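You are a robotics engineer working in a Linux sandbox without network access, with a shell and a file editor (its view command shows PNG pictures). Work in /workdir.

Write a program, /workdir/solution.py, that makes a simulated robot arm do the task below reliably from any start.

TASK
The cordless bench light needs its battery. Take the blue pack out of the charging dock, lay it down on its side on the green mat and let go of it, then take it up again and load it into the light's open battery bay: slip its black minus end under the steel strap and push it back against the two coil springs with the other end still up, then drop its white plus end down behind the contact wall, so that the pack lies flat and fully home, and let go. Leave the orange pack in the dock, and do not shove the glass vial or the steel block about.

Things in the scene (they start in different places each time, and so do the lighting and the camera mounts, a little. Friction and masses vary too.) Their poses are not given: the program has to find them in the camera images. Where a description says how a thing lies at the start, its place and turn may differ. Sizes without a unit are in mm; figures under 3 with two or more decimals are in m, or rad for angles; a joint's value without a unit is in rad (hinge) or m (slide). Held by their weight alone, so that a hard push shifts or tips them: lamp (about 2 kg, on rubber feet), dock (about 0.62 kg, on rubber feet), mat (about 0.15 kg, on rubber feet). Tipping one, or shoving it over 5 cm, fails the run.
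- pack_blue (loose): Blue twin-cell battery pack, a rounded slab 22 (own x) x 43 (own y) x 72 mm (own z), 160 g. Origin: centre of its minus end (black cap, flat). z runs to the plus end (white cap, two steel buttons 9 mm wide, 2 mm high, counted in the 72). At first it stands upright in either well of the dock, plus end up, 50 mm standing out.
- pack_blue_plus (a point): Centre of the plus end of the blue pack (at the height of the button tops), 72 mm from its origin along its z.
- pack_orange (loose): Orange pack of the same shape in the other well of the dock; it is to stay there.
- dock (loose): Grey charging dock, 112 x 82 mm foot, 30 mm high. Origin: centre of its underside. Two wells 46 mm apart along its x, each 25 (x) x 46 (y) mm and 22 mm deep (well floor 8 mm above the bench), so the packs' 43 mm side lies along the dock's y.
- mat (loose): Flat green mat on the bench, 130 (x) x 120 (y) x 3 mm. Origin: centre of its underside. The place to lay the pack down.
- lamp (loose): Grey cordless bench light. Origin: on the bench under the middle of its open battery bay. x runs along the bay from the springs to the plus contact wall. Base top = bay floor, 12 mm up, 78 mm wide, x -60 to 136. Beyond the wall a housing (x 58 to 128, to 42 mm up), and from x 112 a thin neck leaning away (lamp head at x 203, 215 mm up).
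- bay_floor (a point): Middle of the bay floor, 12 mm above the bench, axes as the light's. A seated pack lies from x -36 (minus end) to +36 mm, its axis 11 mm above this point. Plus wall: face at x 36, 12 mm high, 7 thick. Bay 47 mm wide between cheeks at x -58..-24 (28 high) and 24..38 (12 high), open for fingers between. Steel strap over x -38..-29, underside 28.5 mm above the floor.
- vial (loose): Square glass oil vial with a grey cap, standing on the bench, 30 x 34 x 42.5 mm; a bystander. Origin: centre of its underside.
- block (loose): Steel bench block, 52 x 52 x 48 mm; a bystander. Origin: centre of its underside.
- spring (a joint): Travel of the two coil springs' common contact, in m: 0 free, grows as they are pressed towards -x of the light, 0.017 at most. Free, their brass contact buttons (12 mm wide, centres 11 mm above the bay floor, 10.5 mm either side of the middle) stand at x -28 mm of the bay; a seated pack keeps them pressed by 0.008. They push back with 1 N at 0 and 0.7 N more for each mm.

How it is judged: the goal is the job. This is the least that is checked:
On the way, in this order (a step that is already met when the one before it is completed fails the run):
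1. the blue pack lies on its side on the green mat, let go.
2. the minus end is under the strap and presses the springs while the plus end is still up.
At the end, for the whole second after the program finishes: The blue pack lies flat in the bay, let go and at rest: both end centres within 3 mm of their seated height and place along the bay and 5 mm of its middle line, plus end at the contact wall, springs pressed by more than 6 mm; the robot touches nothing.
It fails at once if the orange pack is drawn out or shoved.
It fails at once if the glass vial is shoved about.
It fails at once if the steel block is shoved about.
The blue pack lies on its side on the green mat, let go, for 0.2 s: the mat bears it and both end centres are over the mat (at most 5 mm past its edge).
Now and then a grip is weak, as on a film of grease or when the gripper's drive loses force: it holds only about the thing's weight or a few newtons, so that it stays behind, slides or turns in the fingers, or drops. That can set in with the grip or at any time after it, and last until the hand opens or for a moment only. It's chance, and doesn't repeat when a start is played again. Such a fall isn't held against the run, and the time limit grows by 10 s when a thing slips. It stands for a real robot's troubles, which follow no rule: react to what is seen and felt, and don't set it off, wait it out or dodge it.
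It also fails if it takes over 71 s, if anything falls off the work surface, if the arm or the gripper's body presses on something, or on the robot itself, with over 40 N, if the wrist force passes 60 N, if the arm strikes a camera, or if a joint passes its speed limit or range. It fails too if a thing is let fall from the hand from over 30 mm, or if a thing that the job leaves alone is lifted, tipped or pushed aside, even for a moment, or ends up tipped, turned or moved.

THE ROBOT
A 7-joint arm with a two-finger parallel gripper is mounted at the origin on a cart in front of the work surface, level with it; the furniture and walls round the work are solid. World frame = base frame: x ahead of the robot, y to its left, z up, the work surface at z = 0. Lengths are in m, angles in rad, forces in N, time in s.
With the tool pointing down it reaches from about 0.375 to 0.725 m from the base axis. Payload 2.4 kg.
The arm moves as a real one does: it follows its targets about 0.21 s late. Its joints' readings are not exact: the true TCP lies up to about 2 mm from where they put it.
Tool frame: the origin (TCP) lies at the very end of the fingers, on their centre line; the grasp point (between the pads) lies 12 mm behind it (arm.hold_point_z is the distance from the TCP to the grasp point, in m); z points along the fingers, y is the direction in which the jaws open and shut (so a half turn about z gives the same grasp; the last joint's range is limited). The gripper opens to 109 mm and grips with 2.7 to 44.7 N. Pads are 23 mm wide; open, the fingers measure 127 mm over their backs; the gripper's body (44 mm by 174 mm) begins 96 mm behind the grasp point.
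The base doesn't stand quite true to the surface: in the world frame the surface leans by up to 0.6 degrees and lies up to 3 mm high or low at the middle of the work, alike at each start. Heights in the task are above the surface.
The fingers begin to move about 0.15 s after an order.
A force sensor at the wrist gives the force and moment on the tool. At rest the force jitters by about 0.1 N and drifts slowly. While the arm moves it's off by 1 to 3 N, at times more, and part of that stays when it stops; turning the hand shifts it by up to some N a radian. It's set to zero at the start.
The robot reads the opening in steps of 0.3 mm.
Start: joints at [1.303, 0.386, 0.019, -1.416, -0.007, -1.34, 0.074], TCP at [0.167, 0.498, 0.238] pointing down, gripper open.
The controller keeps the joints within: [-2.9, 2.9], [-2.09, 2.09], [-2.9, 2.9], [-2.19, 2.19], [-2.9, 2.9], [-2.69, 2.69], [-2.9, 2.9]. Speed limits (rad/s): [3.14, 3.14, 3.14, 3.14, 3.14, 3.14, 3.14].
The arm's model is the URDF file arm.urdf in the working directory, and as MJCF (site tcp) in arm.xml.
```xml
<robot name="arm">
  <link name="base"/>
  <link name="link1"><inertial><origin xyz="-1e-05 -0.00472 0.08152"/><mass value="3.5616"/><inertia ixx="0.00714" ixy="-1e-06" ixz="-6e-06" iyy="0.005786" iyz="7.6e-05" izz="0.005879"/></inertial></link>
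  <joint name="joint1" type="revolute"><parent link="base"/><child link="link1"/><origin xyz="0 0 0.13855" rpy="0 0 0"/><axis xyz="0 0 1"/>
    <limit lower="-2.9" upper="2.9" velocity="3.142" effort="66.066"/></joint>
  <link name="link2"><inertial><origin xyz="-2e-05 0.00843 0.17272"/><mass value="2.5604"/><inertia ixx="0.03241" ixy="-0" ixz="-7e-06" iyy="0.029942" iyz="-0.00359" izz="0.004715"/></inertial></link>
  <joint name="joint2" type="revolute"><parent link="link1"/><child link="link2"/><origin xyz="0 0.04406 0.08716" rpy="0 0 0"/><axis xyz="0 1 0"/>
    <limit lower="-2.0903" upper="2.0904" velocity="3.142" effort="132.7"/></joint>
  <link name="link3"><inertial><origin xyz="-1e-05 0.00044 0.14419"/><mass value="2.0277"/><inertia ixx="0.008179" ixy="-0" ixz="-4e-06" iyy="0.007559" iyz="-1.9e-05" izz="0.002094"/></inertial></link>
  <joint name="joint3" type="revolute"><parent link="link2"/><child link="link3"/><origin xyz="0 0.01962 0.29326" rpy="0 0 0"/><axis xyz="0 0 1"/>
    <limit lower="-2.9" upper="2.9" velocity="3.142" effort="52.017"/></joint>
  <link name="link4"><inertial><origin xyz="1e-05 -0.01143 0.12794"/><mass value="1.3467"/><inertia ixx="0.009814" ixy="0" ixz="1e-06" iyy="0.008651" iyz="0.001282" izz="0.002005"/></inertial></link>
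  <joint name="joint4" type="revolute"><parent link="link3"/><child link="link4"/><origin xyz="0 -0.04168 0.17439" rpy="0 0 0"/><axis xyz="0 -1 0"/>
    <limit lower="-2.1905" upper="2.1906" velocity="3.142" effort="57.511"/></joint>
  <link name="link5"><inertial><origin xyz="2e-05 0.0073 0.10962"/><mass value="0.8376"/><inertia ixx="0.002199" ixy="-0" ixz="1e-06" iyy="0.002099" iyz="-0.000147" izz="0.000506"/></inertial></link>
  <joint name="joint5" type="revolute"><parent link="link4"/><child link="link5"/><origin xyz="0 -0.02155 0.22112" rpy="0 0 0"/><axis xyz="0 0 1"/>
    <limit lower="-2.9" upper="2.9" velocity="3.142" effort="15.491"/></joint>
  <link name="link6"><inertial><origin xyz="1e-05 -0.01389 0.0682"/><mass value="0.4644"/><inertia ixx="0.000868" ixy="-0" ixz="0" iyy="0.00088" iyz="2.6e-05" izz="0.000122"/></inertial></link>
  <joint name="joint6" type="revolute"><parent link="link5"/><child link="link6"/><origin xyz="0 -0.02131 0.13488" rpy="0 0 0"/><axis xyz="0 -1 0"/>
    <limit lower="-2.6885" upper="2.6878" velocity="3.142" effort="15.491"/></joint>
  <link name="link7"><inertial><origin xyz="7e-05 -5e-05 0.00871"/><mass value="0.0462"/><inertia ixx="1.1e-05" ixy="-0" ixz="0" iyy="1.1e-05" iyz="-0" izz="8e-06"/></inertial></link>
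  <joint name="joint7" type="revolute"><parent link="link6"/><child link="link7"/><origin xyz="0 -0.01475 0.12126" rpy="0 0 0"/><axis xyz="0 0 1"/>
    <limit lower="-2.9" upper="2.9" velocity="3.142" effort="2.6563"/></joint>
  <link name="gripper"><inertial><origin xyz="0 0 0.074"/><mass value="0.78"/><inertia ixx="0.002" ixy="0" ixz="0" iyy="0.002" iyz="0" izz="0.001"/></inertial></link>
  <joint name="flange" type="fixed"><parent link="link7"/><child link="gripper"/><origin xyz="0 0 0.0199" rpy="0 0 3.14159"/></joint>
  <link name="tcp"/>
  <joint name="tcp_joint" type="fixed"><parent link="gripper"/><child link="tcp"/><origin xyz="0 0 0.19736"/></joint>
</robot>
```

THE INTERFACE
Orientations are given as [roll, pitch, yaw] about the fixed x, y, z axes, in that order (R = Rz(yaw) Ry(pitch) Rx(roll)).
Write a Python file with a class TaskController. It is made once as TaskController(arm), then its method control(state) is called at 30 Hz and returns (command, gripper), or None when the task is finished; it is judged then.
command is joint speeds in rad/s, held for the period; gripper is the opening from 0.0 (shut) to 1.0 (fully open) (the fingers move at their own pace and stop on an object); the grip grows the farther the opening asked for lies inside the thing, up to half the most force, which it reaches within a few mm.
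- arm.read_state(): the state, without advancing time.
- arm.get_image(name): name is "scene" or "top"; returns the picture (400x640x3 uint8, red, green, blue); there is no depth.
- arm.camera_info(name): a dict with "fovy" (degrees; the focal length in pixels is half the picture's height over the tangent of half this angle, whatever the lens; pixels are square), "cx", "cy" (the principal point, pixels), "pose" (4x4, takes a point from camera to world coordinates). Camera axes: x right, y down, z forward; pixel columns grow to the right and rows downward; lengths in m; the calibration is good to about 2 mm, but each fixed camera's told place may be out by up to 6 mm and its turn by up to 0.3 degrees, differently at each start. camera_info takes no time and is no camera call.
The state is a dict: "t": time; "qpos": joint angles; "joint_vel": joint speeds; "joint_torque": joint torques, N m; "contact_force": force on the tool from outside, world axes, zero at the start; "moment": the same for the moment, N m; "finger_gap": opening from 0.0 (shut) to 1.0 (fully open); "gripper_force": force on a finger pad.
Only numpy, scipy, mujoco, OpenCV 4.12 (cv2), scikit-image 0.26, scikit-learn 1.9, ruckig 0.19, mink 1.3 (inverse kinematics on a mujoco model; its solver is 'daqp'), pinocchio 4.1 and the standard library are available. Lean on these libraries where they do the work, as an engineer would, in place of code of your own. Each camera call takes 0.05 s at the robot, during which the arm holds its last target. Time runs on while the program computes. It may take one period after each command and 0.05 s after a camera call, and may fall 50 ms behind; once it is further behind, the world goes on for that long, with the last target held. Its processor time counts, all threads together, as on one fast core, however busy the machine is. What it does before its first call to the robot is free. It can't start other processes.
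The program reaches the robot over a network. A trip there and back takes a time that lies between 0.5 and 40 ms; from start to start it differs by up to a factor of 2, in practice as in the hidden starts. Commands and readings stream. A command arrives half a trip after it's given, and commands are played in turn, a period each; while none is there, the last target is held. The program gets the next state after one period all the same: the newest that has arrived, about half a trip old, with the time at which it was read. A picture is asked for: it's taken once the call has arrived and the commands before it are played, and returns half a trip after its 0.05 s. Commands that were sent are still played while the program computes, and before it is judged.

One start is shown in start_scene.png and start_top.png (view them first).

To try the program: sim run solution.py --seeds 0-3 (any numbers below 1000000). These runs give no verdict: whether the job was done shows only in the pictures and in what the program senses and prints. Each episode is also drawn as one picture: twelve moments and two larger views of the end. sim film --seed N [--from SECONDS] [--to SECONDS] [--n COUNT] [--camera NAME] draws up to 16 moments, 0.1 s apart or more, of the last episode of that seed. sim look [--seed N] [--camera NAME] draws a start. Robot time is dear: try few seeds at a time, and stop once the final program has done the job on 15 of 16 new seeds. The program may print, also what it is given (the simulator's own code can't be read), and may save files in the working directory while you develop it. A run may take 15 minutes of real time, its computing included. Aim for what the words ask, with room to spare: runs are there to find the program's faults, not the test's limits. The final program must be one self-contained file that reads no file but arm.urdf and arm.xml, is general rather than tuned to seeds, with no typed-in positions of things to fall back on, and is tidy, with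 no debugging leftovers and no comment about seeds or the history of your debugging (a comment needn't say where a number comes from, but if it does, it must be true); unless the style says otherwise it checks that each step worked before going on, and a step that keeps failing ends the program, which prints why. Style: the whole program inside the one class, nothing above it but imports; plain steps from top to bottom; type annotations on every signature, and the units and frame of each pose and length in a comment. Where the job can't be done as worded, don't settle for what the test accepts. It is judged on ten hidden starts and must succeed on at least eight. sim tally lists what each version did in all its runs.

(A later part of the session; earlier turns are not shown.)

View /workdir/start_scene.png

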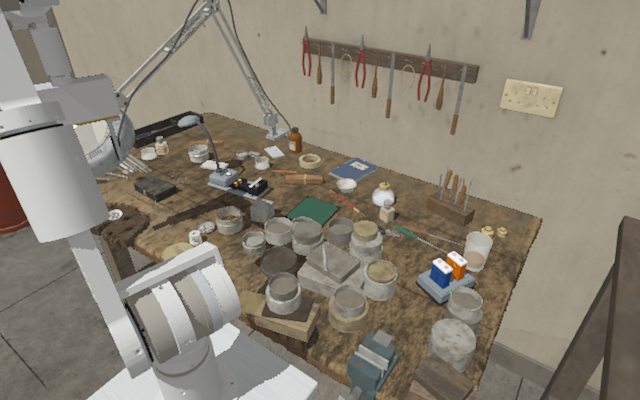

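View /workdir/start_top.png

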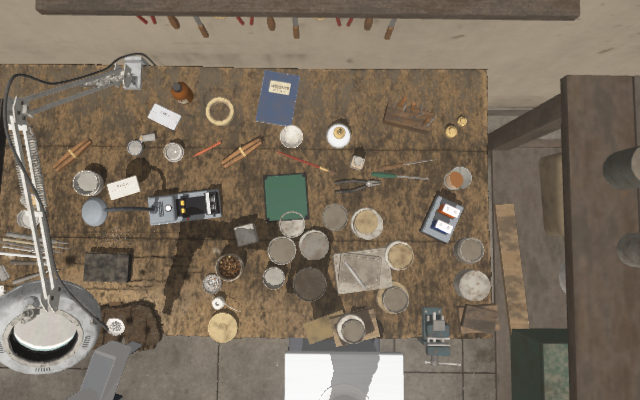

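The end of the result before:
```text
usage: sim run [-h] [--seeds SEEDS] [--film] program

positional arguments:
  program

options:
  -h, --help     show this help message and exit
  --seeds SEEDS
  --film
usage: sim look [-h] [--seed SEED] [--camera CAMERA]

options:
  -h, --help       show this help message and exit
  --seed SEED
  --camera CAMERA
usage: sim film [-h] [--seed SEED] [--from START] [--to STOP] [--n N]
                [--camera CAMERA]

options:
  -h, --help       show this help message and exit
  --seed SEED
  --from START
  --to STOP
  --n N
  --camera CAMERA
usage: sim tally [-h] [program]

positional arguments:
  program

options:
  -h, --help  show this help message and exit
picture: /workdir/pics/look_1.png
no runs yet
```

```bash
cd /workdir; mkdir -p dev data; cat > dev/cap.py <<'E'
import numpy as np, pickle, time, os
class TaskController:
    def __init__(self, arm):
        self.arm=arm
        d={}
        for c in ("scene","top"):
            d[c]=[arm.get_image(c) for _ in range(2)]
            d[c+"_info"]=arm.camera_info(c)
        d["state"]=arm.read_state()
        print(d["scene_info"],d["top_info"],d["state"],arm.hold_point_z,[a for a in dir(arm) if a[0]!='_'], os.getcwd())
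        pickle.dump(d,open("data/cap_%d.pkl"%(time.time()*1000),"wb"))
    def control(self,s): return None
E
sim run dev/cap.py --seeds 0-7; ls data pics
```

View /workdir/pics/look_1.png

```text
seed 0: ran (1.5 s)
  peaks (forces smoothed over 0.04 s; joint_speed as a share of its limit): {'wrist_N': 0.05, 'joint_speed': 0.0}
  printed:
    {'fovy': 53.74147424894329, 'cx': 325.0901373605318, 'cy': 190.05075236093668, 'pose': array([[ 0.5427504 , -0.49663795,  0.67732765, -0.17106913],
           [-0.83940716, -0.29329254,  0.45757525, -0.39931979],
           [-0.02859409, -0.81690283, -0.57606609,  0.69551602],
           [ 0.        ,  0.        ,  0.        ,  1.        ]])} {'fovy': 42.68068793396235, 'cx': 313.35020878411547, 'cy': 187.29088127277544, 'pose': array([[ 0.00268396, -0.99689991,  0.07863442,  0.47813804],
           [-0.99999335, -0.00286977, -0.00225007,  0.12575728],
           [ 0.00246875, -0.07862786, -0.99690098,  1.39038867],
           [ 0.        ,  0.        ,  0.        ,  1.        ]])} {'t': 0.2, 'qpos': array([ 1.30529859,  0.38570616,  0.02185097, -1.41926456, -0.00472923,
           -1.33814065,  0.07592519]), 'joint_vel': array([-0.00013193,  0.0001523 , -0.00054216, -0.00100437, -0.00038689,
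           -0.00032915, -0.00041055]), 'joint_torque': array([-5.78636653e-02, -2.40807723e+01, -1.07982580e+00,  8.49324099e+00,
           -3.69581110e-01, -4.57089238e-03,  4.35266482e-03]), 'contact_force': array([-0.11277665, -0.01185146, -0.10250455]), 'moment': array([ 0.00174359, -0.0004361 , -0.00057778]), 'gripper_force': 0.0, 'finger_gap': 0.9988062442607897} 0.0115 ['Unreachable', 'camera_info', 'get_image', 'hold_point_z', 'read_state'] /workdir
seed 1: ran (1.51 s)
  peaks (forces smoothed over 0.04 s; joint_speed as a share of its limit): {'wrist_N': 0.05, 'joint_speed': 0.0}
  printed:
    {'fovy': 53.74147424894329, 'cx': 325.0901373605318, 'cy': 190.05075236093668, 'pose': array([[ 0.55351142, -0.47744109,  0.68240392, -0.15488966],
           [-0.83282724, -0.31249635,  0.456886  , -0.38093276],
           [-0.00488742, -0.82121619, -0.57059625,  0.69811857],
           [ 0.        ,  0.        ,  0.        ,  1.        ]])} {'fovy': 42.68068793396235, 'cx': 313.35020878411547, 'cy': 187.29088127277544, 'pose': array([[-0.01927179, -0.9983511 ,  0.05407113,  0.47790005],
           [-0.9997942 ,  0.0189004 , -0.00737157,  0.11506297],
           [ 0.00633745, -0.05420207, -0.99850988,  1.38591452],
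           [ 0.        ,  0.        ,  0.        ,  1.        ]])} {'t': 0.2083, 'qpos': array([ 1.30529904,  0.38570104,  0.02186098, -1.41927579, -0.00473888,
           -1.33812833,  0.07593071]), 'joint_vel': array([ 0.00030775, -0.00058346, -0.00019371, -0.00034377,  0.00010453,
           -0.00018759,  0.00015437]), 'joint_torque': array([-5.60602181e-02, -2.40793805e+01, -1.08477418e+00,  8.49387666e+00,
           -3.70357387e-01, -5.60067382e-03,  6.99610427e-03]), 'contact_force': array([ 0.01556326, -0.01889498, -0.01484037]), 'moment': array([-0.00790551, -0.00392882, -0.00285403]), 'gripper_force': 0.0, 'finger_gap': 0.9988062442607897} 0.0115 ['Unreachable', 'camera_info', 'get_image', 'hold_point_z', 'read_state'] /workdir
seed 2: ran (1.51 s)
  peaks (forces smoothed over 0.04 s; joint_speed as a share of its limit): {'wrist_N': 0.05, 'joint_speed': 0.0}
  printed:
    {'fovy': 53.74147424894329, 'cx': 325.0901373605318, 'cy': 190.05075236093668, 'pose': array([[ 5.55340653e-01, -4.80900912e-01,  6.78477024e-01,
            -1.75706787e-01],
           [-8.31622574e-01, -3.21928406e-01,  4.52510768e-01,
            -3.99612623e-01],
           [ 8.08185781e-04, -8.15534435e-01, -5.78707986e-01,
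             7.04123192e-01],
           [ 0.00000000e+00,  0.00000000e+00,  0.00000000e+00,
             1.00000000e+00]])} {'fovy': 42.68068793396235, 'cx': 313.35020878411547, 'cy': 187.29088127277544, 'pose': array([[-0.02939603, -0.99668757,  0.07582717,  0.46426369],
           [-0.99955867,  0.02963602,  0.0020415 ,  0.10756237],
           [-0.00428196, -0.07573369, -0.99711889,  1.41483316],
           [ 0.        ,  0.        ,  0.        ,  1.        ]])} {'t': 0.2083, 'qpos': array([ 1.30530177,  0.38568889,  0.02184831, -1.41925805, -0.00473669,
           -1.33813045,  0.07591676]), 'joint_vel': array([ 0.00065614,  0.00077449, -0.00061468, -0.00025245, -0.00095391,
            0.00010975, -0.00053341]), 'joint_torque': array([-6.32627022e-02, -2.40846854e+01, -1.08450956e+00,  8.49506829e+00,
           -3.68821657e-01, -2.79830369e-03,  8.52580238e-03]), 'contact_force': array([ 0.03328916, -0.05317871, -0.01605686]), 'moment': array([-0.00470875, -0.01016844, -0.00315366]), 'gripper_force': 0.0, 'finger_gap': 0.9988062442607897} 0.0115 ['Unreachable', 'camera_info', 'get_image', 'hold_point_z', 'read_state'] /workdir
seed 3: ran (1.51 s)
  peaks (forces smoothed over 0.04 s; joint_speed as a share of its limit): {'wrist_N': 0.05, 'joint_speed': 0.0}
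  printed:
    {'fovy': 53.74147424894329, 'cx': 325.0901373605318, 'cy': 190.05075236093668, 'pose': array([[ 0.58301462, -0.45504633,  0.67307265, -0.16614033],
           [-0.81217653, -0.34836825,  0.46798381, -0.38793297],
           [ 0.02152283, -0.81949521, -0.57268173,  0.70834717],
           [ 0.        ,  0.        ,  0.        ,  1.        ]])} {'fovy': 42.68068793396235, 'cx': 313.35020878411547, 'cy': 187.29088127277544, 'pose': array([[-0.01251146, -0.99800951,  0.06181008,  0.47949779],
           [-0.99991861,  0.0126419 ,  0.0017198 ,  0.10713202],
           [-0.00249777, -0.06178353, -0.99808645,  1.40970204],
           [ 0.        ,  0.        ,  0.        ,  1.        ]])} {'t': 0.2083, 'qpos': array([ 1.30531665,  0.38570031,  0.02185708, -1.41927944, -0.00474592,
           -1.33812163,  0.07593802]), 'joint_vel': array([-0.00029178,  0.00111155, -0.00021639,  0.00015018, -0.00026604,
            0.00012444, -0.00020619]), 'joint_torque': array([-5.76125875e-02, -2.40843679e+01, -1.08511844e+00,  8.49132511e+00,
           -3.67841025e-01, -3.15014650e-03,  6.86512886e-03]), 'contact_force': array([-0.06169139, -0.00199424,  0.1356123 ]), 'moment': array([-0.00978373, -0.0032564 ,  0.00073004]), 'gripper_force': 0.0, 'finger_gap': 0.9988062442607897} 0.0115 ['Unreachable', 'camera_info', 'get_image', 'hold_point_z', 'read_state'] /workdir
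seed 4: ran (1.5 s)
  peaks (forces smoothed over 0.04 s; joint_speed as a share of its limit): {'wrist_N': 0.05, 'joint_speed': 0.0}
  printed:
    {'fovy': 53.74147424894329, 'cx': 325.0901373605318, 'cy': 190.05075236093668, 'pose': array([[ 0.54857835, -0.49627893,  0.67288113, -0.15961583],
           [-0.83609451, -0.32829733,  0.4395075 , -0.37711382],
           [ 0.00278677, -0.80369652, -0.59503289,  0.71978545],
           [ 0.        ,  0.        ,  0.        ,  1.        ]])} {'fovy': 42.68068793396235, 'cx': 313.35020878411547, 'cy': 187.29088127277544, 'pose': array([[-0.03286877, -0.99619775,  0.08068258,  0.48007932],
           [-0.99943646,  0.03221047, -0.00944749,  0.11326687],
           [ 0.00681274, -0.08094764, -0.99669507,  1.38250682],
           [ 0.        ,  0.        ,  0.        ,  1.        ]])} {'t': 0.2, 'qpos': array([ 1.30531117,  0.38569811,  0.02186951, -1.41927548, -0.00472541,
           -1.33813041,  0.07593535]), 'joint_vel': array([-3.77314667e-05,  5.90007685e-05, -5.57770038e-05, -6.79708976e-04,
           -2.41721302e-04, -5.61877379e-04, -1.42030860e-04]), 'joint_torque': array([-5.22700530e-02, -2.40839764e+01, -1.08502879e+00,  8.49298761e+00,
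           -3.69951971e-01, -9.73176879e-03,  6.34367029e-03]), 'contact_force': array([ 0.11438281, -0.06690323, -0.0649639 ]), 'moment': array([-0.00509166, -0.00277007,  0.00048456]), 'gripper_force': 0.0, 'finger_gap': 0.9988062442607897} 0.0115 ['Unreachable', 'camera_info', 'get_image', 'hold_point_z', 'read_state'] /workdir
seed 5: ran (1.51 s)
  peaks (forces smoothed over 0.04 s; joint_speed as a share of its limit): {'wrist_N': 0.05, 'joint_speed': 0.0}
  printed:
    {'fovy': 53.74147424894329, 'cx': 325.0901373605318, 'cy': 190.05075236093668, 'pose': array([[ 0.53858603, -0.47246935,  0.6976373 , -0.16416242],
           [-0.8424842 , -0.29012782,  0.45392315, -0.37165898],
           [-0.01206079, -0.83222507, -0.55430675,  0.69673813],
           [ 0.        ,  0.        ,  0.        ,  1.        ]])} {'fovy': 42.68068793396235, 'cx': 313.35020878411547, 'cy': 187.29088127277544, 'pose': array([[-0.01983764, -0.99603918,  0.08667426,  0.45459382],
           [-0.99979859,  0.01949927, -0.00474893,  0.11347633],
           [ 0.00304004, -0.08675102, -0.99622539,  1.4125959 ],
           [ 0.        ,  0.        ,  0.        ,  1.        ]])} {'t': 0.2083, 'qpos': array([ 1.30530387,  0.38569785,  0.02186031, -1.4192721 , -0.00472257,
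           -1.33812748,  0.07592512]), 'joint_vel': array([ 0.00076999, -0.0001683 , -0.00033121, -0.0001473 , -0.00117535,
            0.00024277,  0.00020289]), 'joint_torque': array([-5.33364445e-02, -2.40719770e+01, -1.08322300e+00,  8.49809344e+00,
           -3.73864730e-01, -2.94032839e-03,  8.88585790e-03]), 'contact_force': array([-0.02709963, -0.09244084,  0.14621068]), 'moment': array([0.00269343, 0.00421836, 0.0055456 ]), 'gripper_force': 0.0, 'finger_gap': 0.9988062442607897} 0.0115 ['Unreachable', 'camera_info', 'get_image', 'hold_point_z', 'read_state'] /workdir
seed 6: ran (1.51 s)
  peaks (forces smoothed over 0.04 s; joint_speed as a share of its limit): {'wrist_N': 0.05, 'joint_speed': 0.0}
  printed:
    {'fovy': 53.74147424894329, 'cx': 325.0901373605318, 'cy': 190.05075236093668, 'pose': array([[ 0.54182295, -0.49445986,  0.67965972, -0.15326252],
           [-0.84030893, -0.3017769 ,  0.45034609, -0.37142612],
           [-0.01757246, -0.81513198, -0.57900869,  0.72078576],
           [ 0.        ,  0.        ,  0.        ,  1.        ]])} {'fovy': 42.68068793396235, 'cx': 313.35020878411547, 'cy': 187.29088127277544, 'pose': array([[ 0.02385372, -0.99704025,  0.07308727,  0.46237671],
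           [-0.99971336, -0.02364006,  0.00378712,  0.09475342],
           [-0.00204813, -0.07315666, -0.99731836,  1.41348488],
           [ 0.        ,  0.        ,  0.        ,  1.        ]])} {'t': 0.2083, 'qpos': array([ 1.30530662,  0.38570375,  0.02186525, -1.41926974, -0.0047218 ,
           -1.33813462,  0.07592331]), 'joint_vel': array([-8.20073878e-05, -1.15891077e-04, -2.40244137e-04,  2.76996546e-04,
           -3.18926579e-05,  3.33154922e-04, -1.53354873e-04]), 'joint_torque': array([-6.17962714e-02, -2.40822186e+01, -1.08263250e+00,  8.49071361e+00,
           -3.65089527e-01, -1.05223937e-03,  1.13285758e-02]), 'contact_force': array([0.08382684, 0.04300666, 0.12033755]), 'moment': array([0.01017781, 0.00039695, 0.00098433]), 'gripper_force': 0.0, 'finger_gap': 0.9988062442607897} 0.0115 ['Unreachable', 'camera_info', 'get_image', 'hold_point_z', 'read_state'] /workdir
seed 7: ran (1.51 s)
  peaks (forces smoothed over 0.04 s; joint_speed as a share of its limit): {'wrist_N': 0.05, 'joint_speed': 0.0}
  printed:
    {'fovy': 53.74147424894329, 'cx': 325.0901373605318, 'cy': 190.05075236093668, 'pose': array([[ 0.52790318, -0.47274851,  0.70556862, -0.18500912],
           [-0.84918743, -0.28000947,  0.4477448 , -0.3926539 ],
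           [-0.0141048 , -0.83552591, -0.54926998,  0.69250842],
           [ 0.        ,  0.        ,  0.        ,  1.        ]])} {'fovy': 42.68068793396235, 'cx': 313.35020878411547, 'cy': 187.29088127277544, 'pose': array([[-0.01570212, -0.99804148,  0.0605528 ,  0.4792096 ],
           [-0.99950637,  0.01401935, -0.02811552,  0.12398586],
           [ 0.02721154, -0.06096438, -0.99776895,  1.38262412],
           [ 0.        ,  0.        ,  0.        ,  1.        ]])} {'t': 0.2083, 'qpos': array([ 1.3052922 ,  0.38569986,  0.02185078, -1.41927186, -0.00471972,
           -1.33813065,  0.07591581]), 'joint_vel': array([ 3.17510478e-04, -3.48782799e-04,  3.90042074e-04, -1.27941424e-04,
           -2.98540036e-04,  3.94286079e-04,  3.95599115e-05]), 'joint_torque': array([-5.68451899e-02, -2.40835799e+01, -1.08386943e+00,  8.49208269e+00,
           -3.72580442e-01, -1.00859522e-02,  1.17499030e-02]), 'contact_force': array([ 0.00752833, -0.03511277,  0.0133939 ]), 'moment': array([-0.00046747, -0.00753162,  0.0043422 ]), 'gripper_force': 0.0, 'finger_gap': 0.9988062442607897} 0.0115 ['Unreachable', 'camera_info', 'get_image', 'hold_point_z', 'read_state'] /workdir
8 run
data:
cap_1799217564395.pkl
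cap_1799217567843.pkl
cap_1799217569508.pkl
cap_1799217569850.pkl
cap_1799217581583.pkl
cap_1799217586207.pkl
cap_1799217587129.pkl
cap_1799217589246.pkl

pics:
look_1.png
```

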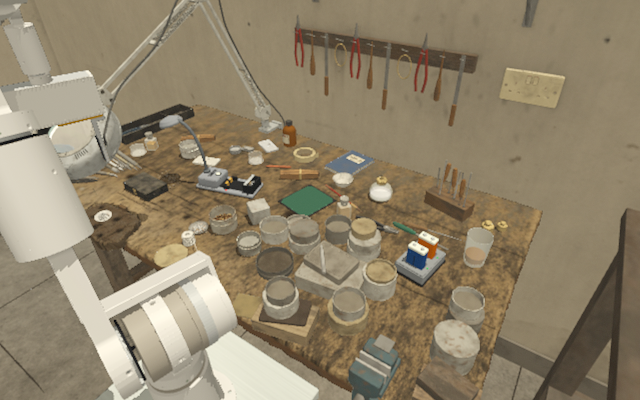

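```bash
cd /workdir; cat > dev/m.py <<'E'
import pickle,glob,cv2,numpy as np,os
xs=[.47813804,.47790005,.46426369,.47949779,.48007932,.45459382,.46237671,.4792096]
for f in glob.glob('data/cap_*.pkl'):
    d=pickle.load(open(f,'rb')); i=np.argmin(abs(np.array(xs)-d['top_info']['pose'][0,3])); os.rename(f,f'data/s{i}.pkl')
D=[pickle.load(open(f'data/s{i}.pkl','rb')) for i in range(8)]
T=[cv2.resize(d['top'][0][120:290,60:510],None,fx=2,fy=2,interpolation=cv2.INTER_CUBIC) for d in D]
cv2.imwrite('pics/a.png',np.vstack([np.hstack(T[i:i+2]) for i in range(0,8,2)])[...,::-1])
T=[cv2.resize(d['scene'][0][100:320,150:510],None,fx=2.2,fy=2.2,interpolation=cv2.INTER_CUBIC) for d in D]
cv2.imwrite('pics/b.png',np.vstack([np.hstack(T[i:i+2]) for i in range(0,8,2)])[...,::-1])
print((D[0]['top'][0].astype(float)-D[0]['top'][1]).std())
E
python dev/m.py
```

View /workdir/pics/a.png

View /workdir/pics/b.png

```text
0.8567478652797395
```

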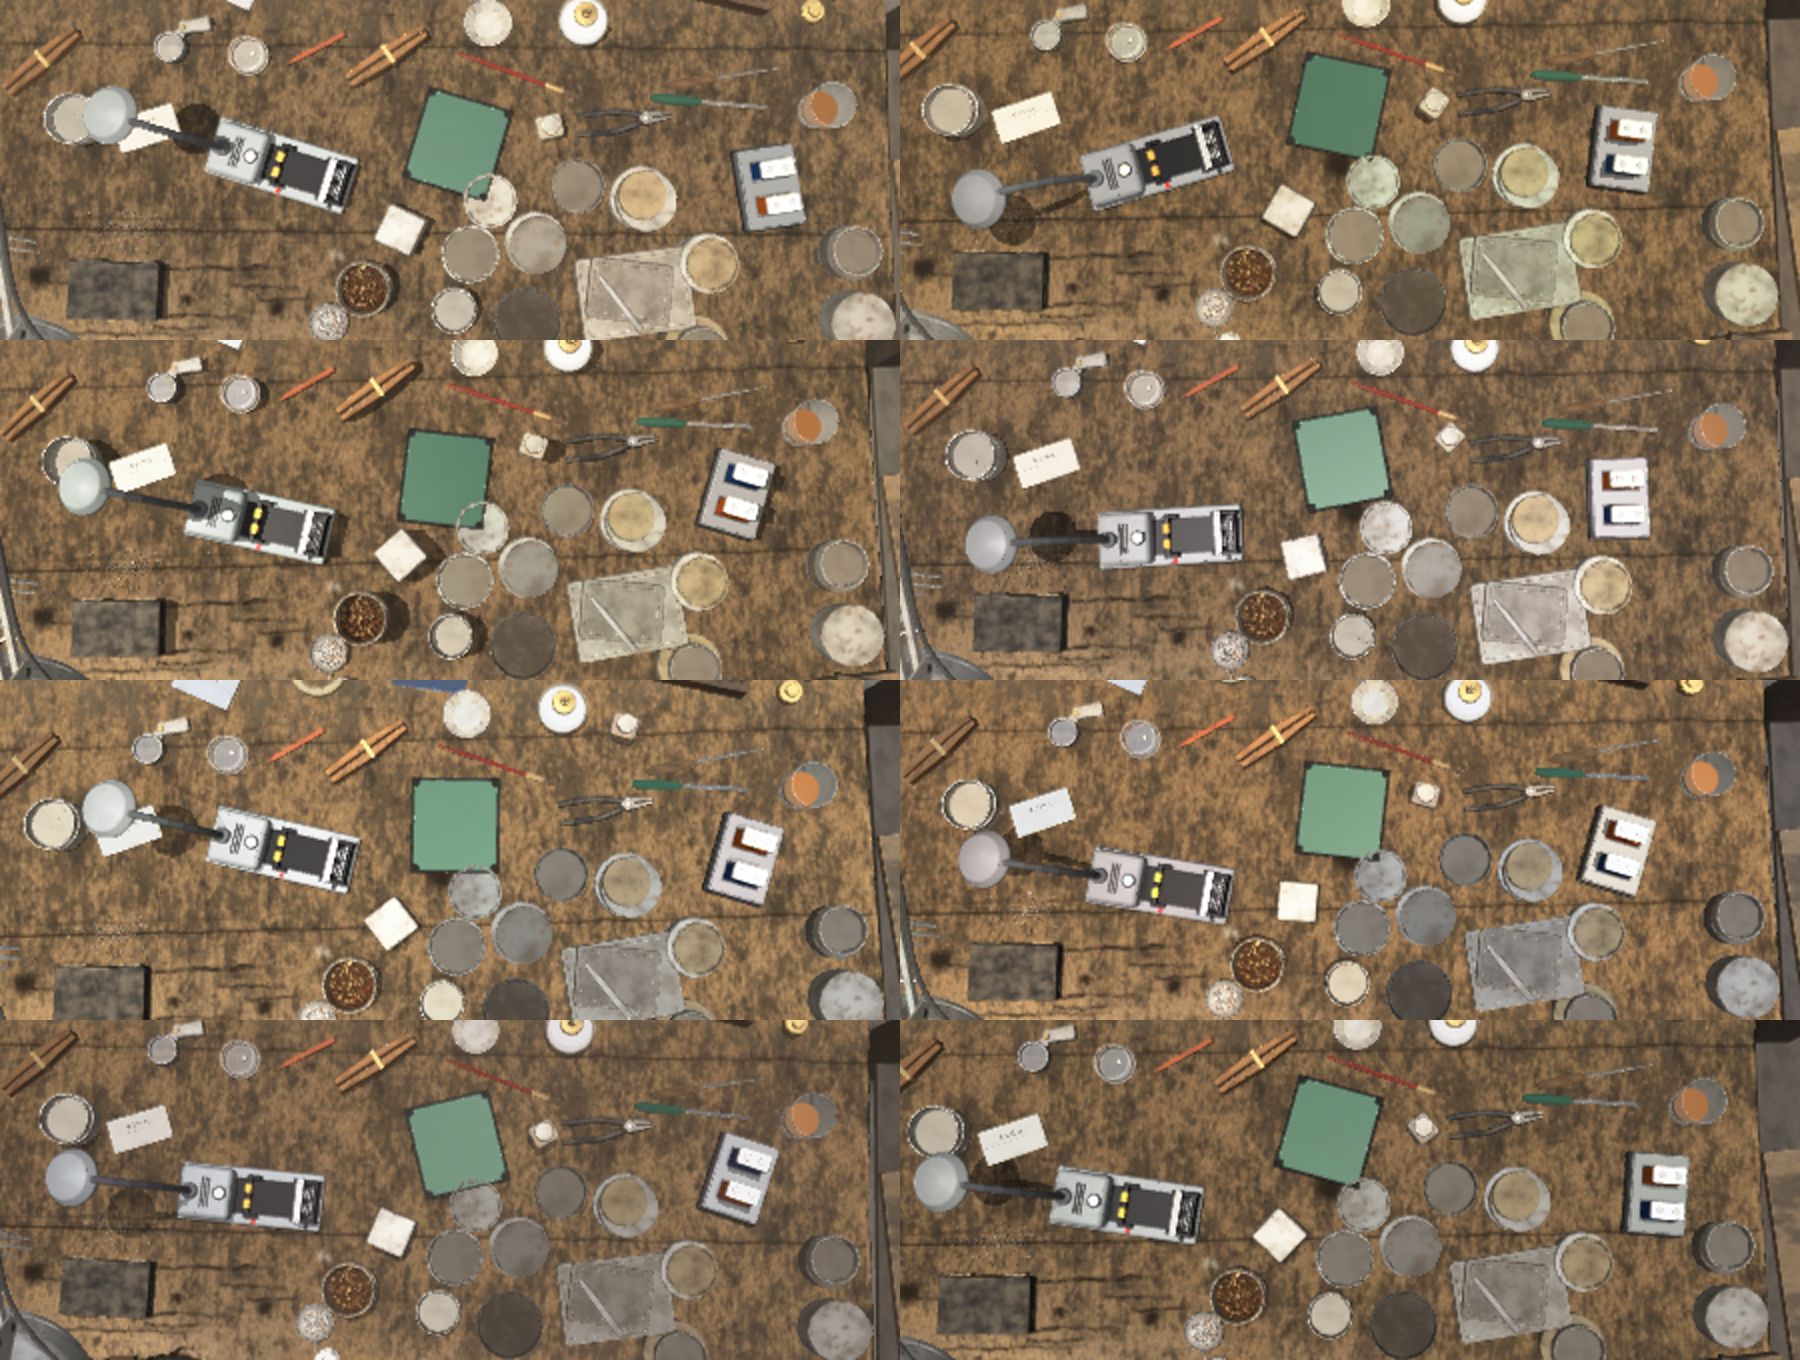

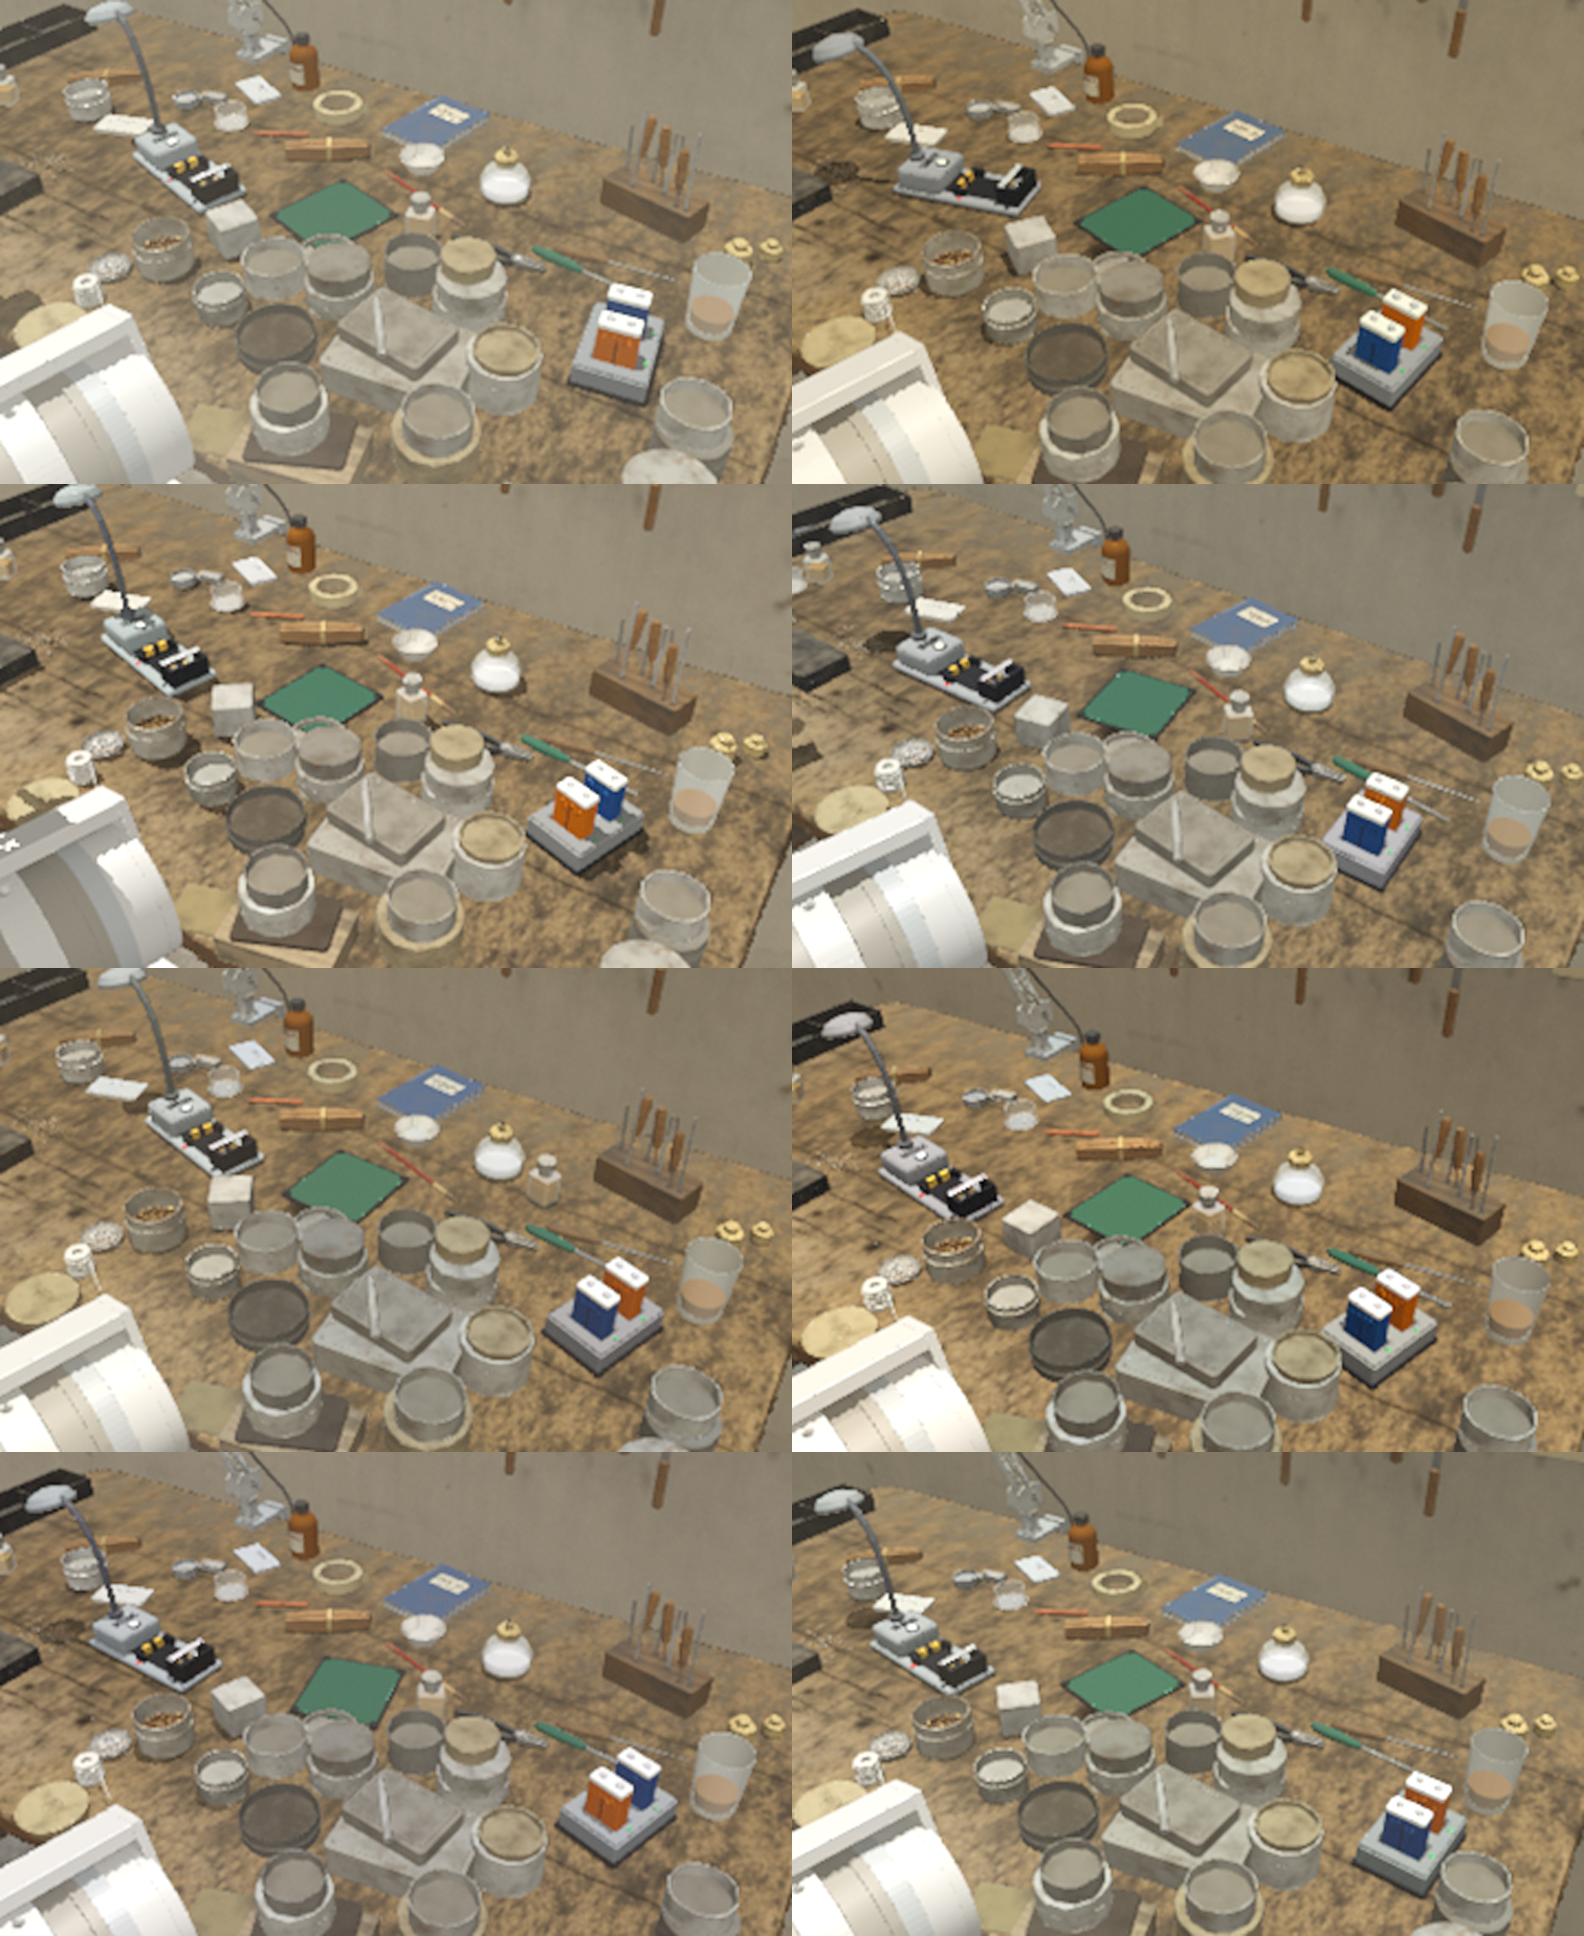

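```bash
cd /workdir; cat > dev/geo.py <<'E'
import pickle,glob,cv2,numpy as np
def load(i): return pickle.load(open(f'/workdir/data/s{i}.pkl','rb'))
def proj(info,P):
    f=200/np.tan(np.radians(info['fovy'])/2); T=info['pose']
    c=(np.asarray(P,float)-T[:3,3])@T[:3,:3]
    return c[...,:2]/c[...,2:]*f+[info['cx'],info['cy']]
def back(info,uv,z):
    f=200/np.tan(np.radians(info['fovy'])/2); T=info['pose']
    d=T[:3,:3]@np.array([(uv[0]-info['cx'])/f,(uv[1]-info['cy'])/f,1]); return T[:3,3]+d*(z-T[2,3])/d[2]
def crop(im,c,w,h,s,interp=cv2.INTER_NEAREST):
    x,y=int(c[0]-w/2),int(c[1]-h/2)
    return cv2.resize(im[y:y+h,x:x+w],None,fx=s,fy=s,interpolation=interp)
E
cat > dev/m.py <<'E'
from geo import *
rows=[]
for i in (0,3,1):
    d=load(i); r=[]
    for c,P in (('top',[.5,.36,.02]),('scene',[.5,.36,.02])):
        r.append(crop(d[c][0],proj(d[c+'_info'],P),100,56,9))
    rows.append(np.hstack(r))
cv2.imwrite('pics/a.png',np.vstack(rows)[...,::-1])
rows=[]
for i in (0,3,2):
    d=load(i); r=[]
    for c,P in (('top',[.5,-.28,.04]),('scene',[.5,-.28,.04])):
        r.append(crop(d[c][0],proj(d[c+'_info'],P),80,70,8))
    rows.append(np.hstack(r))
cv2.imwrite('pics/b.png',np.vstack(rows)[...,::-1])
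d=load(0)
for n,uv,z in [('bay',(210,208),.012),('mat',(289,192),0),('dock',(445,213),.03),('block',(260,234),.048),('vial',(335,183),.04)]: print(n,back(d['top_info'],uv,z))
E
python dev/m.py
```

View /workdir/pics/a.png

View /workdir/pics/b.png

```text
bay [0.53016024 0.40062023 0.012     ]
mat [0.5747604  0.18887156 0.        ]
dock [ 0.51793205 -0.22727902  0.03      ]
block [0.46128683 0.26169689 0.048     ]
vial [0.59621849 0.06540748 0.04      ]
```

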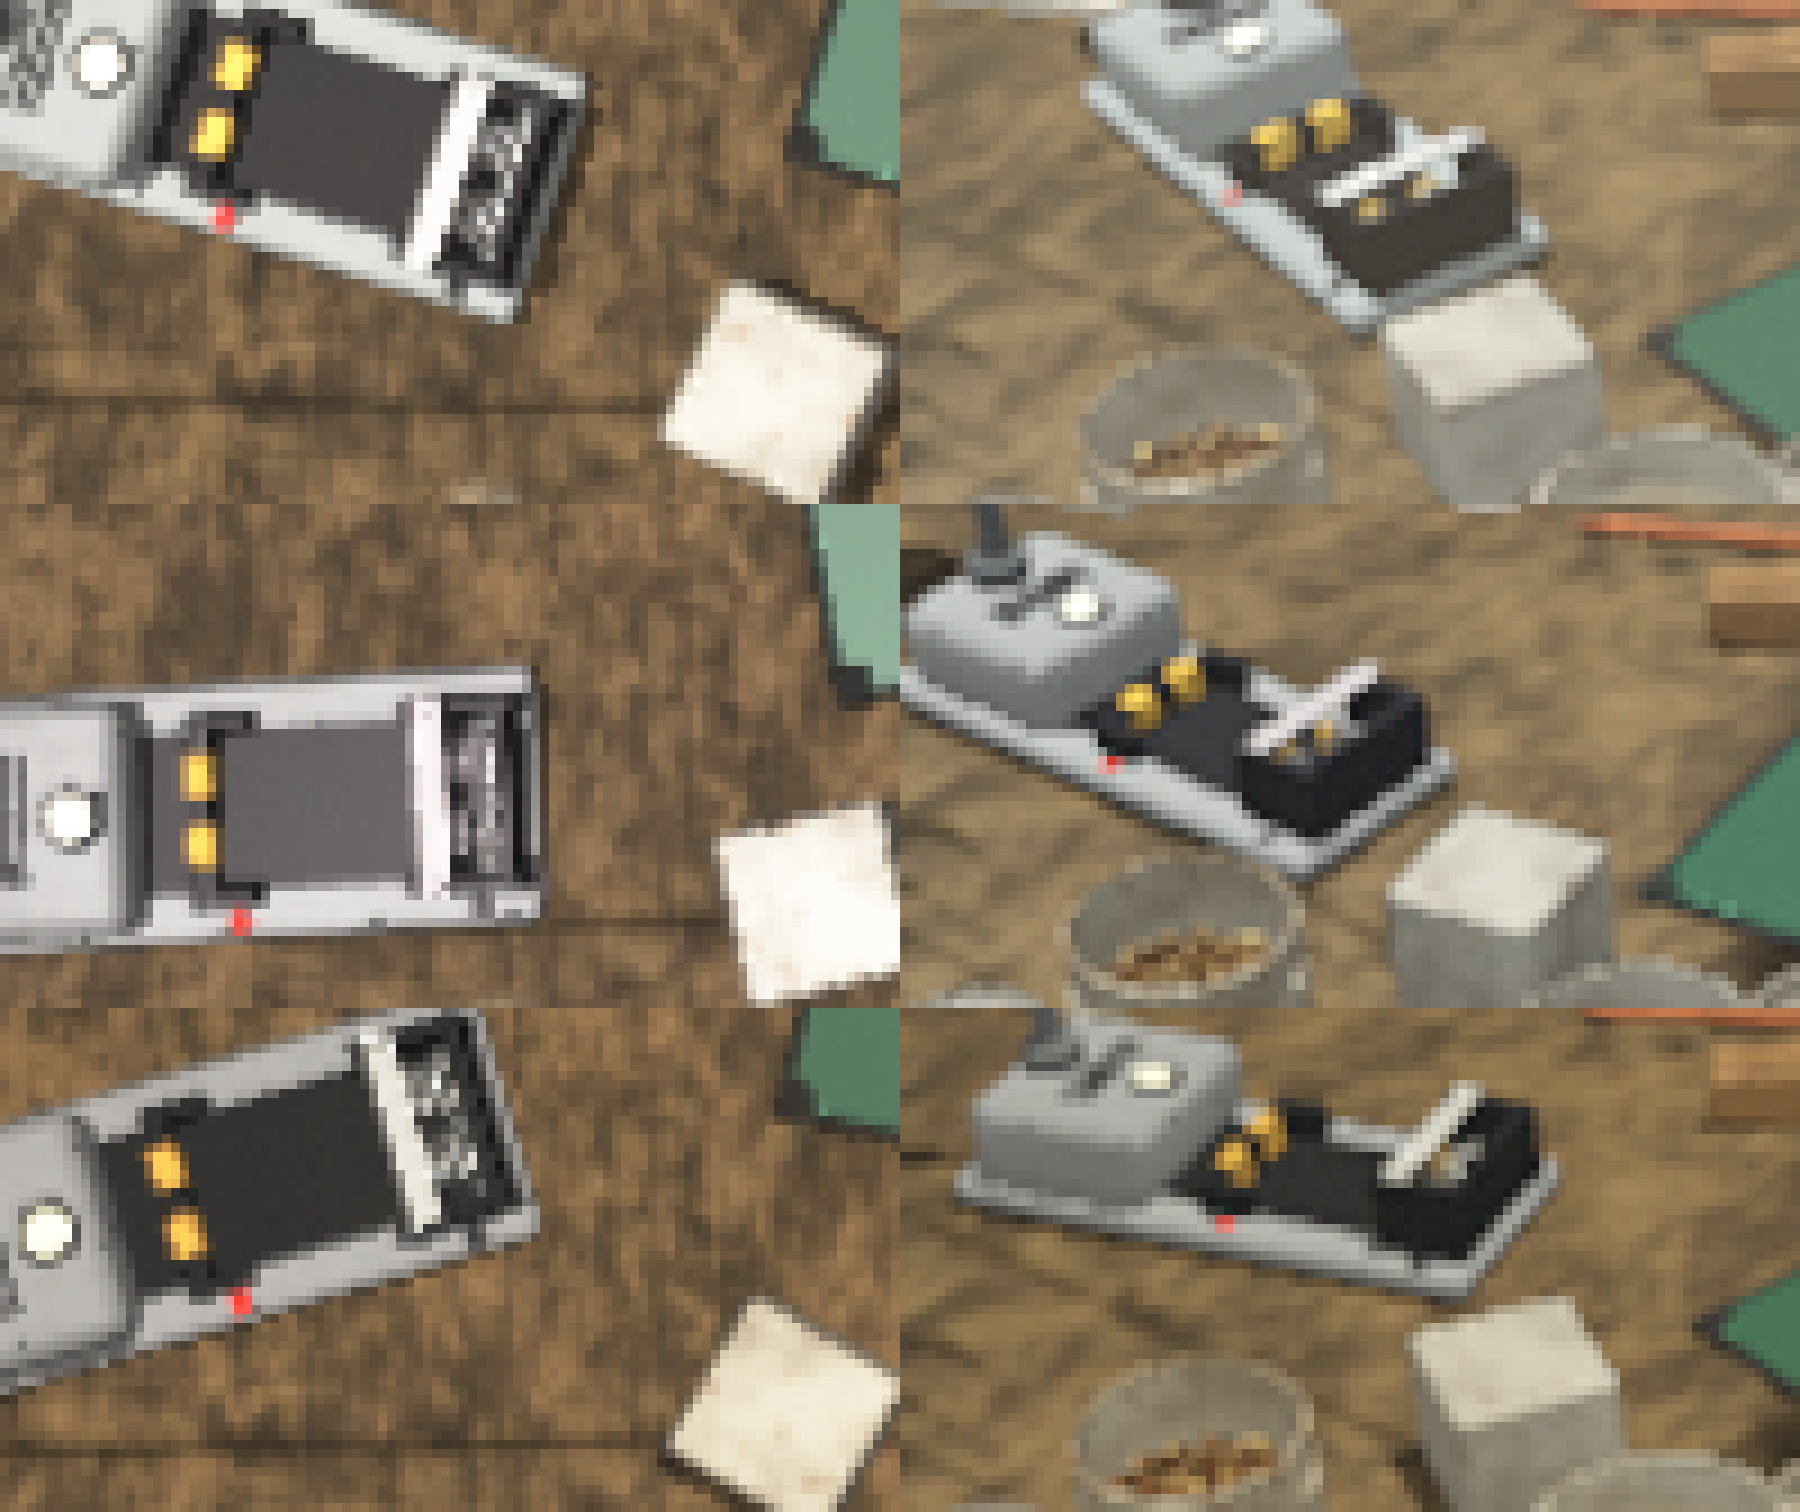

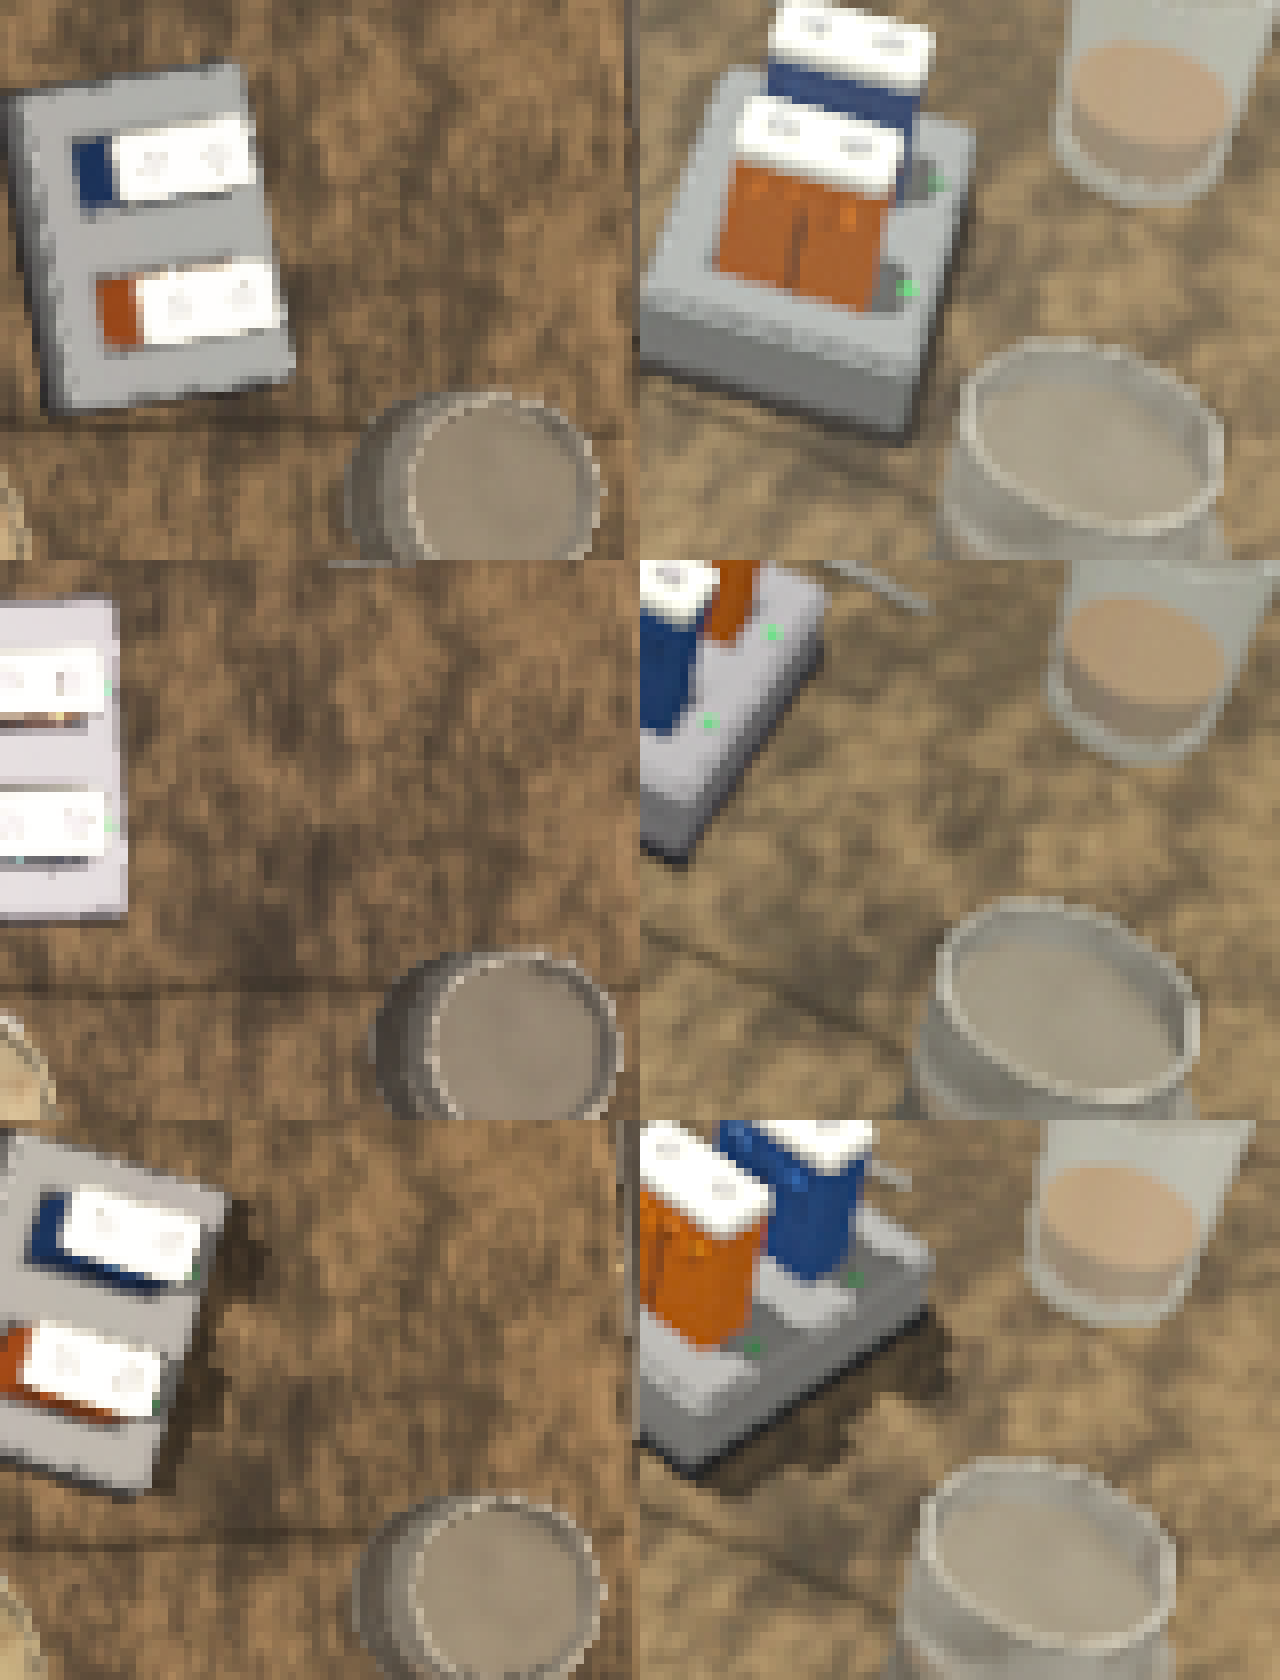

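```bash
cd /workdir; cat > dev/kin.py <<'E'
import numpy as np, mujoco, mink, time
from scipy.spatial.transform import Rotation as Ro
np.set_printoptions(precision=3,suppress=True,linewidth=150)
m=mujoco.MjModel.from_xml_path('/workdir/arm.xml'); cfg=mink.Configuration(m)
q0=np.array([1.303,0.386,0.019,-1.416,-0.007,-1.34,0.074])
def fk(q):
    cfg.update(q); return cfg.get_transform_frame_to_world('tcp','site').as_matrix()
task=mink.FrameTask('tcp','site',1.0,0.3); post=mink.PostureTask(m,cost=np.array([0,0,1,0,0.3,0,0])*3e-3); post.set_target(np.zeros(7))
lim=[mink.ConfigurationLimit(m)]
def ik(T,q,n=30):
    cfg.update(q); task.set_target(mink.SE3.from_matrix(T))
    for _ in range(n):
        cfg.integrate_inplace(mink.solve_ik(cfg,[task,post],1.0,'daqp',1e-4,limits=lim),1.0)
    return cfg.q.copy()
def hand(p,heading,lean,flip):
    "body leans toward heading"
    T=np.eye(4); T[:3,3]=p
    T[:3,:3]=(Ro.from_euler('z',heading,degrees=True)*Ro.from_euler('y',180+lean,degrees=True)*Ro.from_euler('z',180*flip,degrees=True)).as_matrix(); return T
def path(q,T,n=40):
    A=fk(q); rv=Ro.from_matrix(T[:3,:3]@A[:3,:3].T).as_rotvec(); 
    for s in np.linspace(0,1,n):
        B=np.eye(4); B[:3,3]=A[:3,3]*(1-s)+s*T[:3,3]; B[:3,:3]=Ro.from_rotvec(rv*s).as_matrix()@A[:3,:3]; q=ik(B,q,3)
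    q=ik(T,q); print(q, np.abs(fk(q)-T).max().round(4)); return q
if __name__=='__main__':
  print(fk(q0))
  for flip in (0,1):
   for sgn in (1,-1):
    print(flip,sgn)
    q=path(q0,hand([.45,.2,.25],200,0,flip))
    q=path(q,hand([.52,-.22,.07],180,40,flip))
    q=path(q,hand([.575,.19,.02],90*sgn,50,1-flip))
    q=path(q,hand([.575,.19,.02],90*sgn,15,1-flip))
    q=path(q,hand([.575,.19,.1],0,0,1-flip))
    q=path(q,hand([.53,.4,.02],90,15,1-flip))
  t=time.time(); ik(fk(q),q,100); print((time.time()-t)/100)
E
python dev/kin.py
```

```text
[[ 0.317  0.948 -0.     0.166]
 [ 0.948 -0.317 -0.     0.498]
 [-0.    -0.    -1.     0.238]
 [ 0.     0.     0.     1.   ]]
0 1
[ 0.499  0.316 -0.011 -1.486  0.004 -1.339  0.138] 0.0
[-0.777  0.437  0.19  -2.122  1.567 -0.308 -2.101] 0.0001
[ 0.716  1.142 -0.031 -1.033 -0.602 -1.605 -0.693] 0.0
[ 0.509  0.821 -0.009 -1.365 -0.251 -1.097 -0.938] 0.0
[ 0.388  0.659 -0.018 -1.37   0.012 -1.113  0.369] 0.0
[ 0.791  0.987  0.004 -0.995 -0.191 -1.352 -0.718] 0.0
0 -1
[ 0.499  0.316 -0.011 -1.486  0.004 -1.339  0.138] 0.0
[-0.777  0.437  0.19  -2.122  1.567 -0.308 -2.101] 0.0001
[-0.127  0.876  0.067 -1.53   0.965 -1.091  0.86 ] 0.0
[ 0.234  0.725 -0.    -1.51   0.335 -0.873  1.592] 0.0
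[ 0.37   0.654  0.013 -1.376 -0.009 -1.112  0.385] 0.0
[ 0.791  0.987  0.004 -0.996 -0.191 -1.352 -0.718] 0.0
1 1
[ 0.226  0.272  0.355 -1.548 -0.096 -1.339 -2.9  ] 0.0001
[-0.946  0.449  0.602 -2.191 -0.69  -0.01  -2.9  ] 0.0706
[ 0.888  1.805  0.702  0.803 -1.71  -2.085  1.486] 0.0004
[ 0.502  1.946  0.003  1.298 -0.443 -2.576  1.705] 0.0
[ 0.622  1.651  0.517  1.231 -0.933 -2.482  2.9  ] 0.0001
[ 0.761  1.833 -0.075  0.968 -0.179 -2.453  2.216] 0.0
1 -1
[ 0.226  0.272  0.355 -1.548 -0.096 -1.339 -2.9  ] 0.0001
[-0.946  0.449  0.602 -2.191 -0.69  -0.01  -2.9  ] 0.0706
[-0.131  0.875  0.075 -1.532  0.96  -1.087 -2.278] 0.0
[ 0.234  0.725 -0.    -1.51   0.335 -0.873 -1.549] 0.0
[ 0.37   0.654  0.013 -1.376 -0.009 -1.112 -2.757] 0.0
[-0.081  1.48   1.727 -1.142 -1.131 -2.183 -2.9  ] 0.5789
9.991168975830078e-05
```

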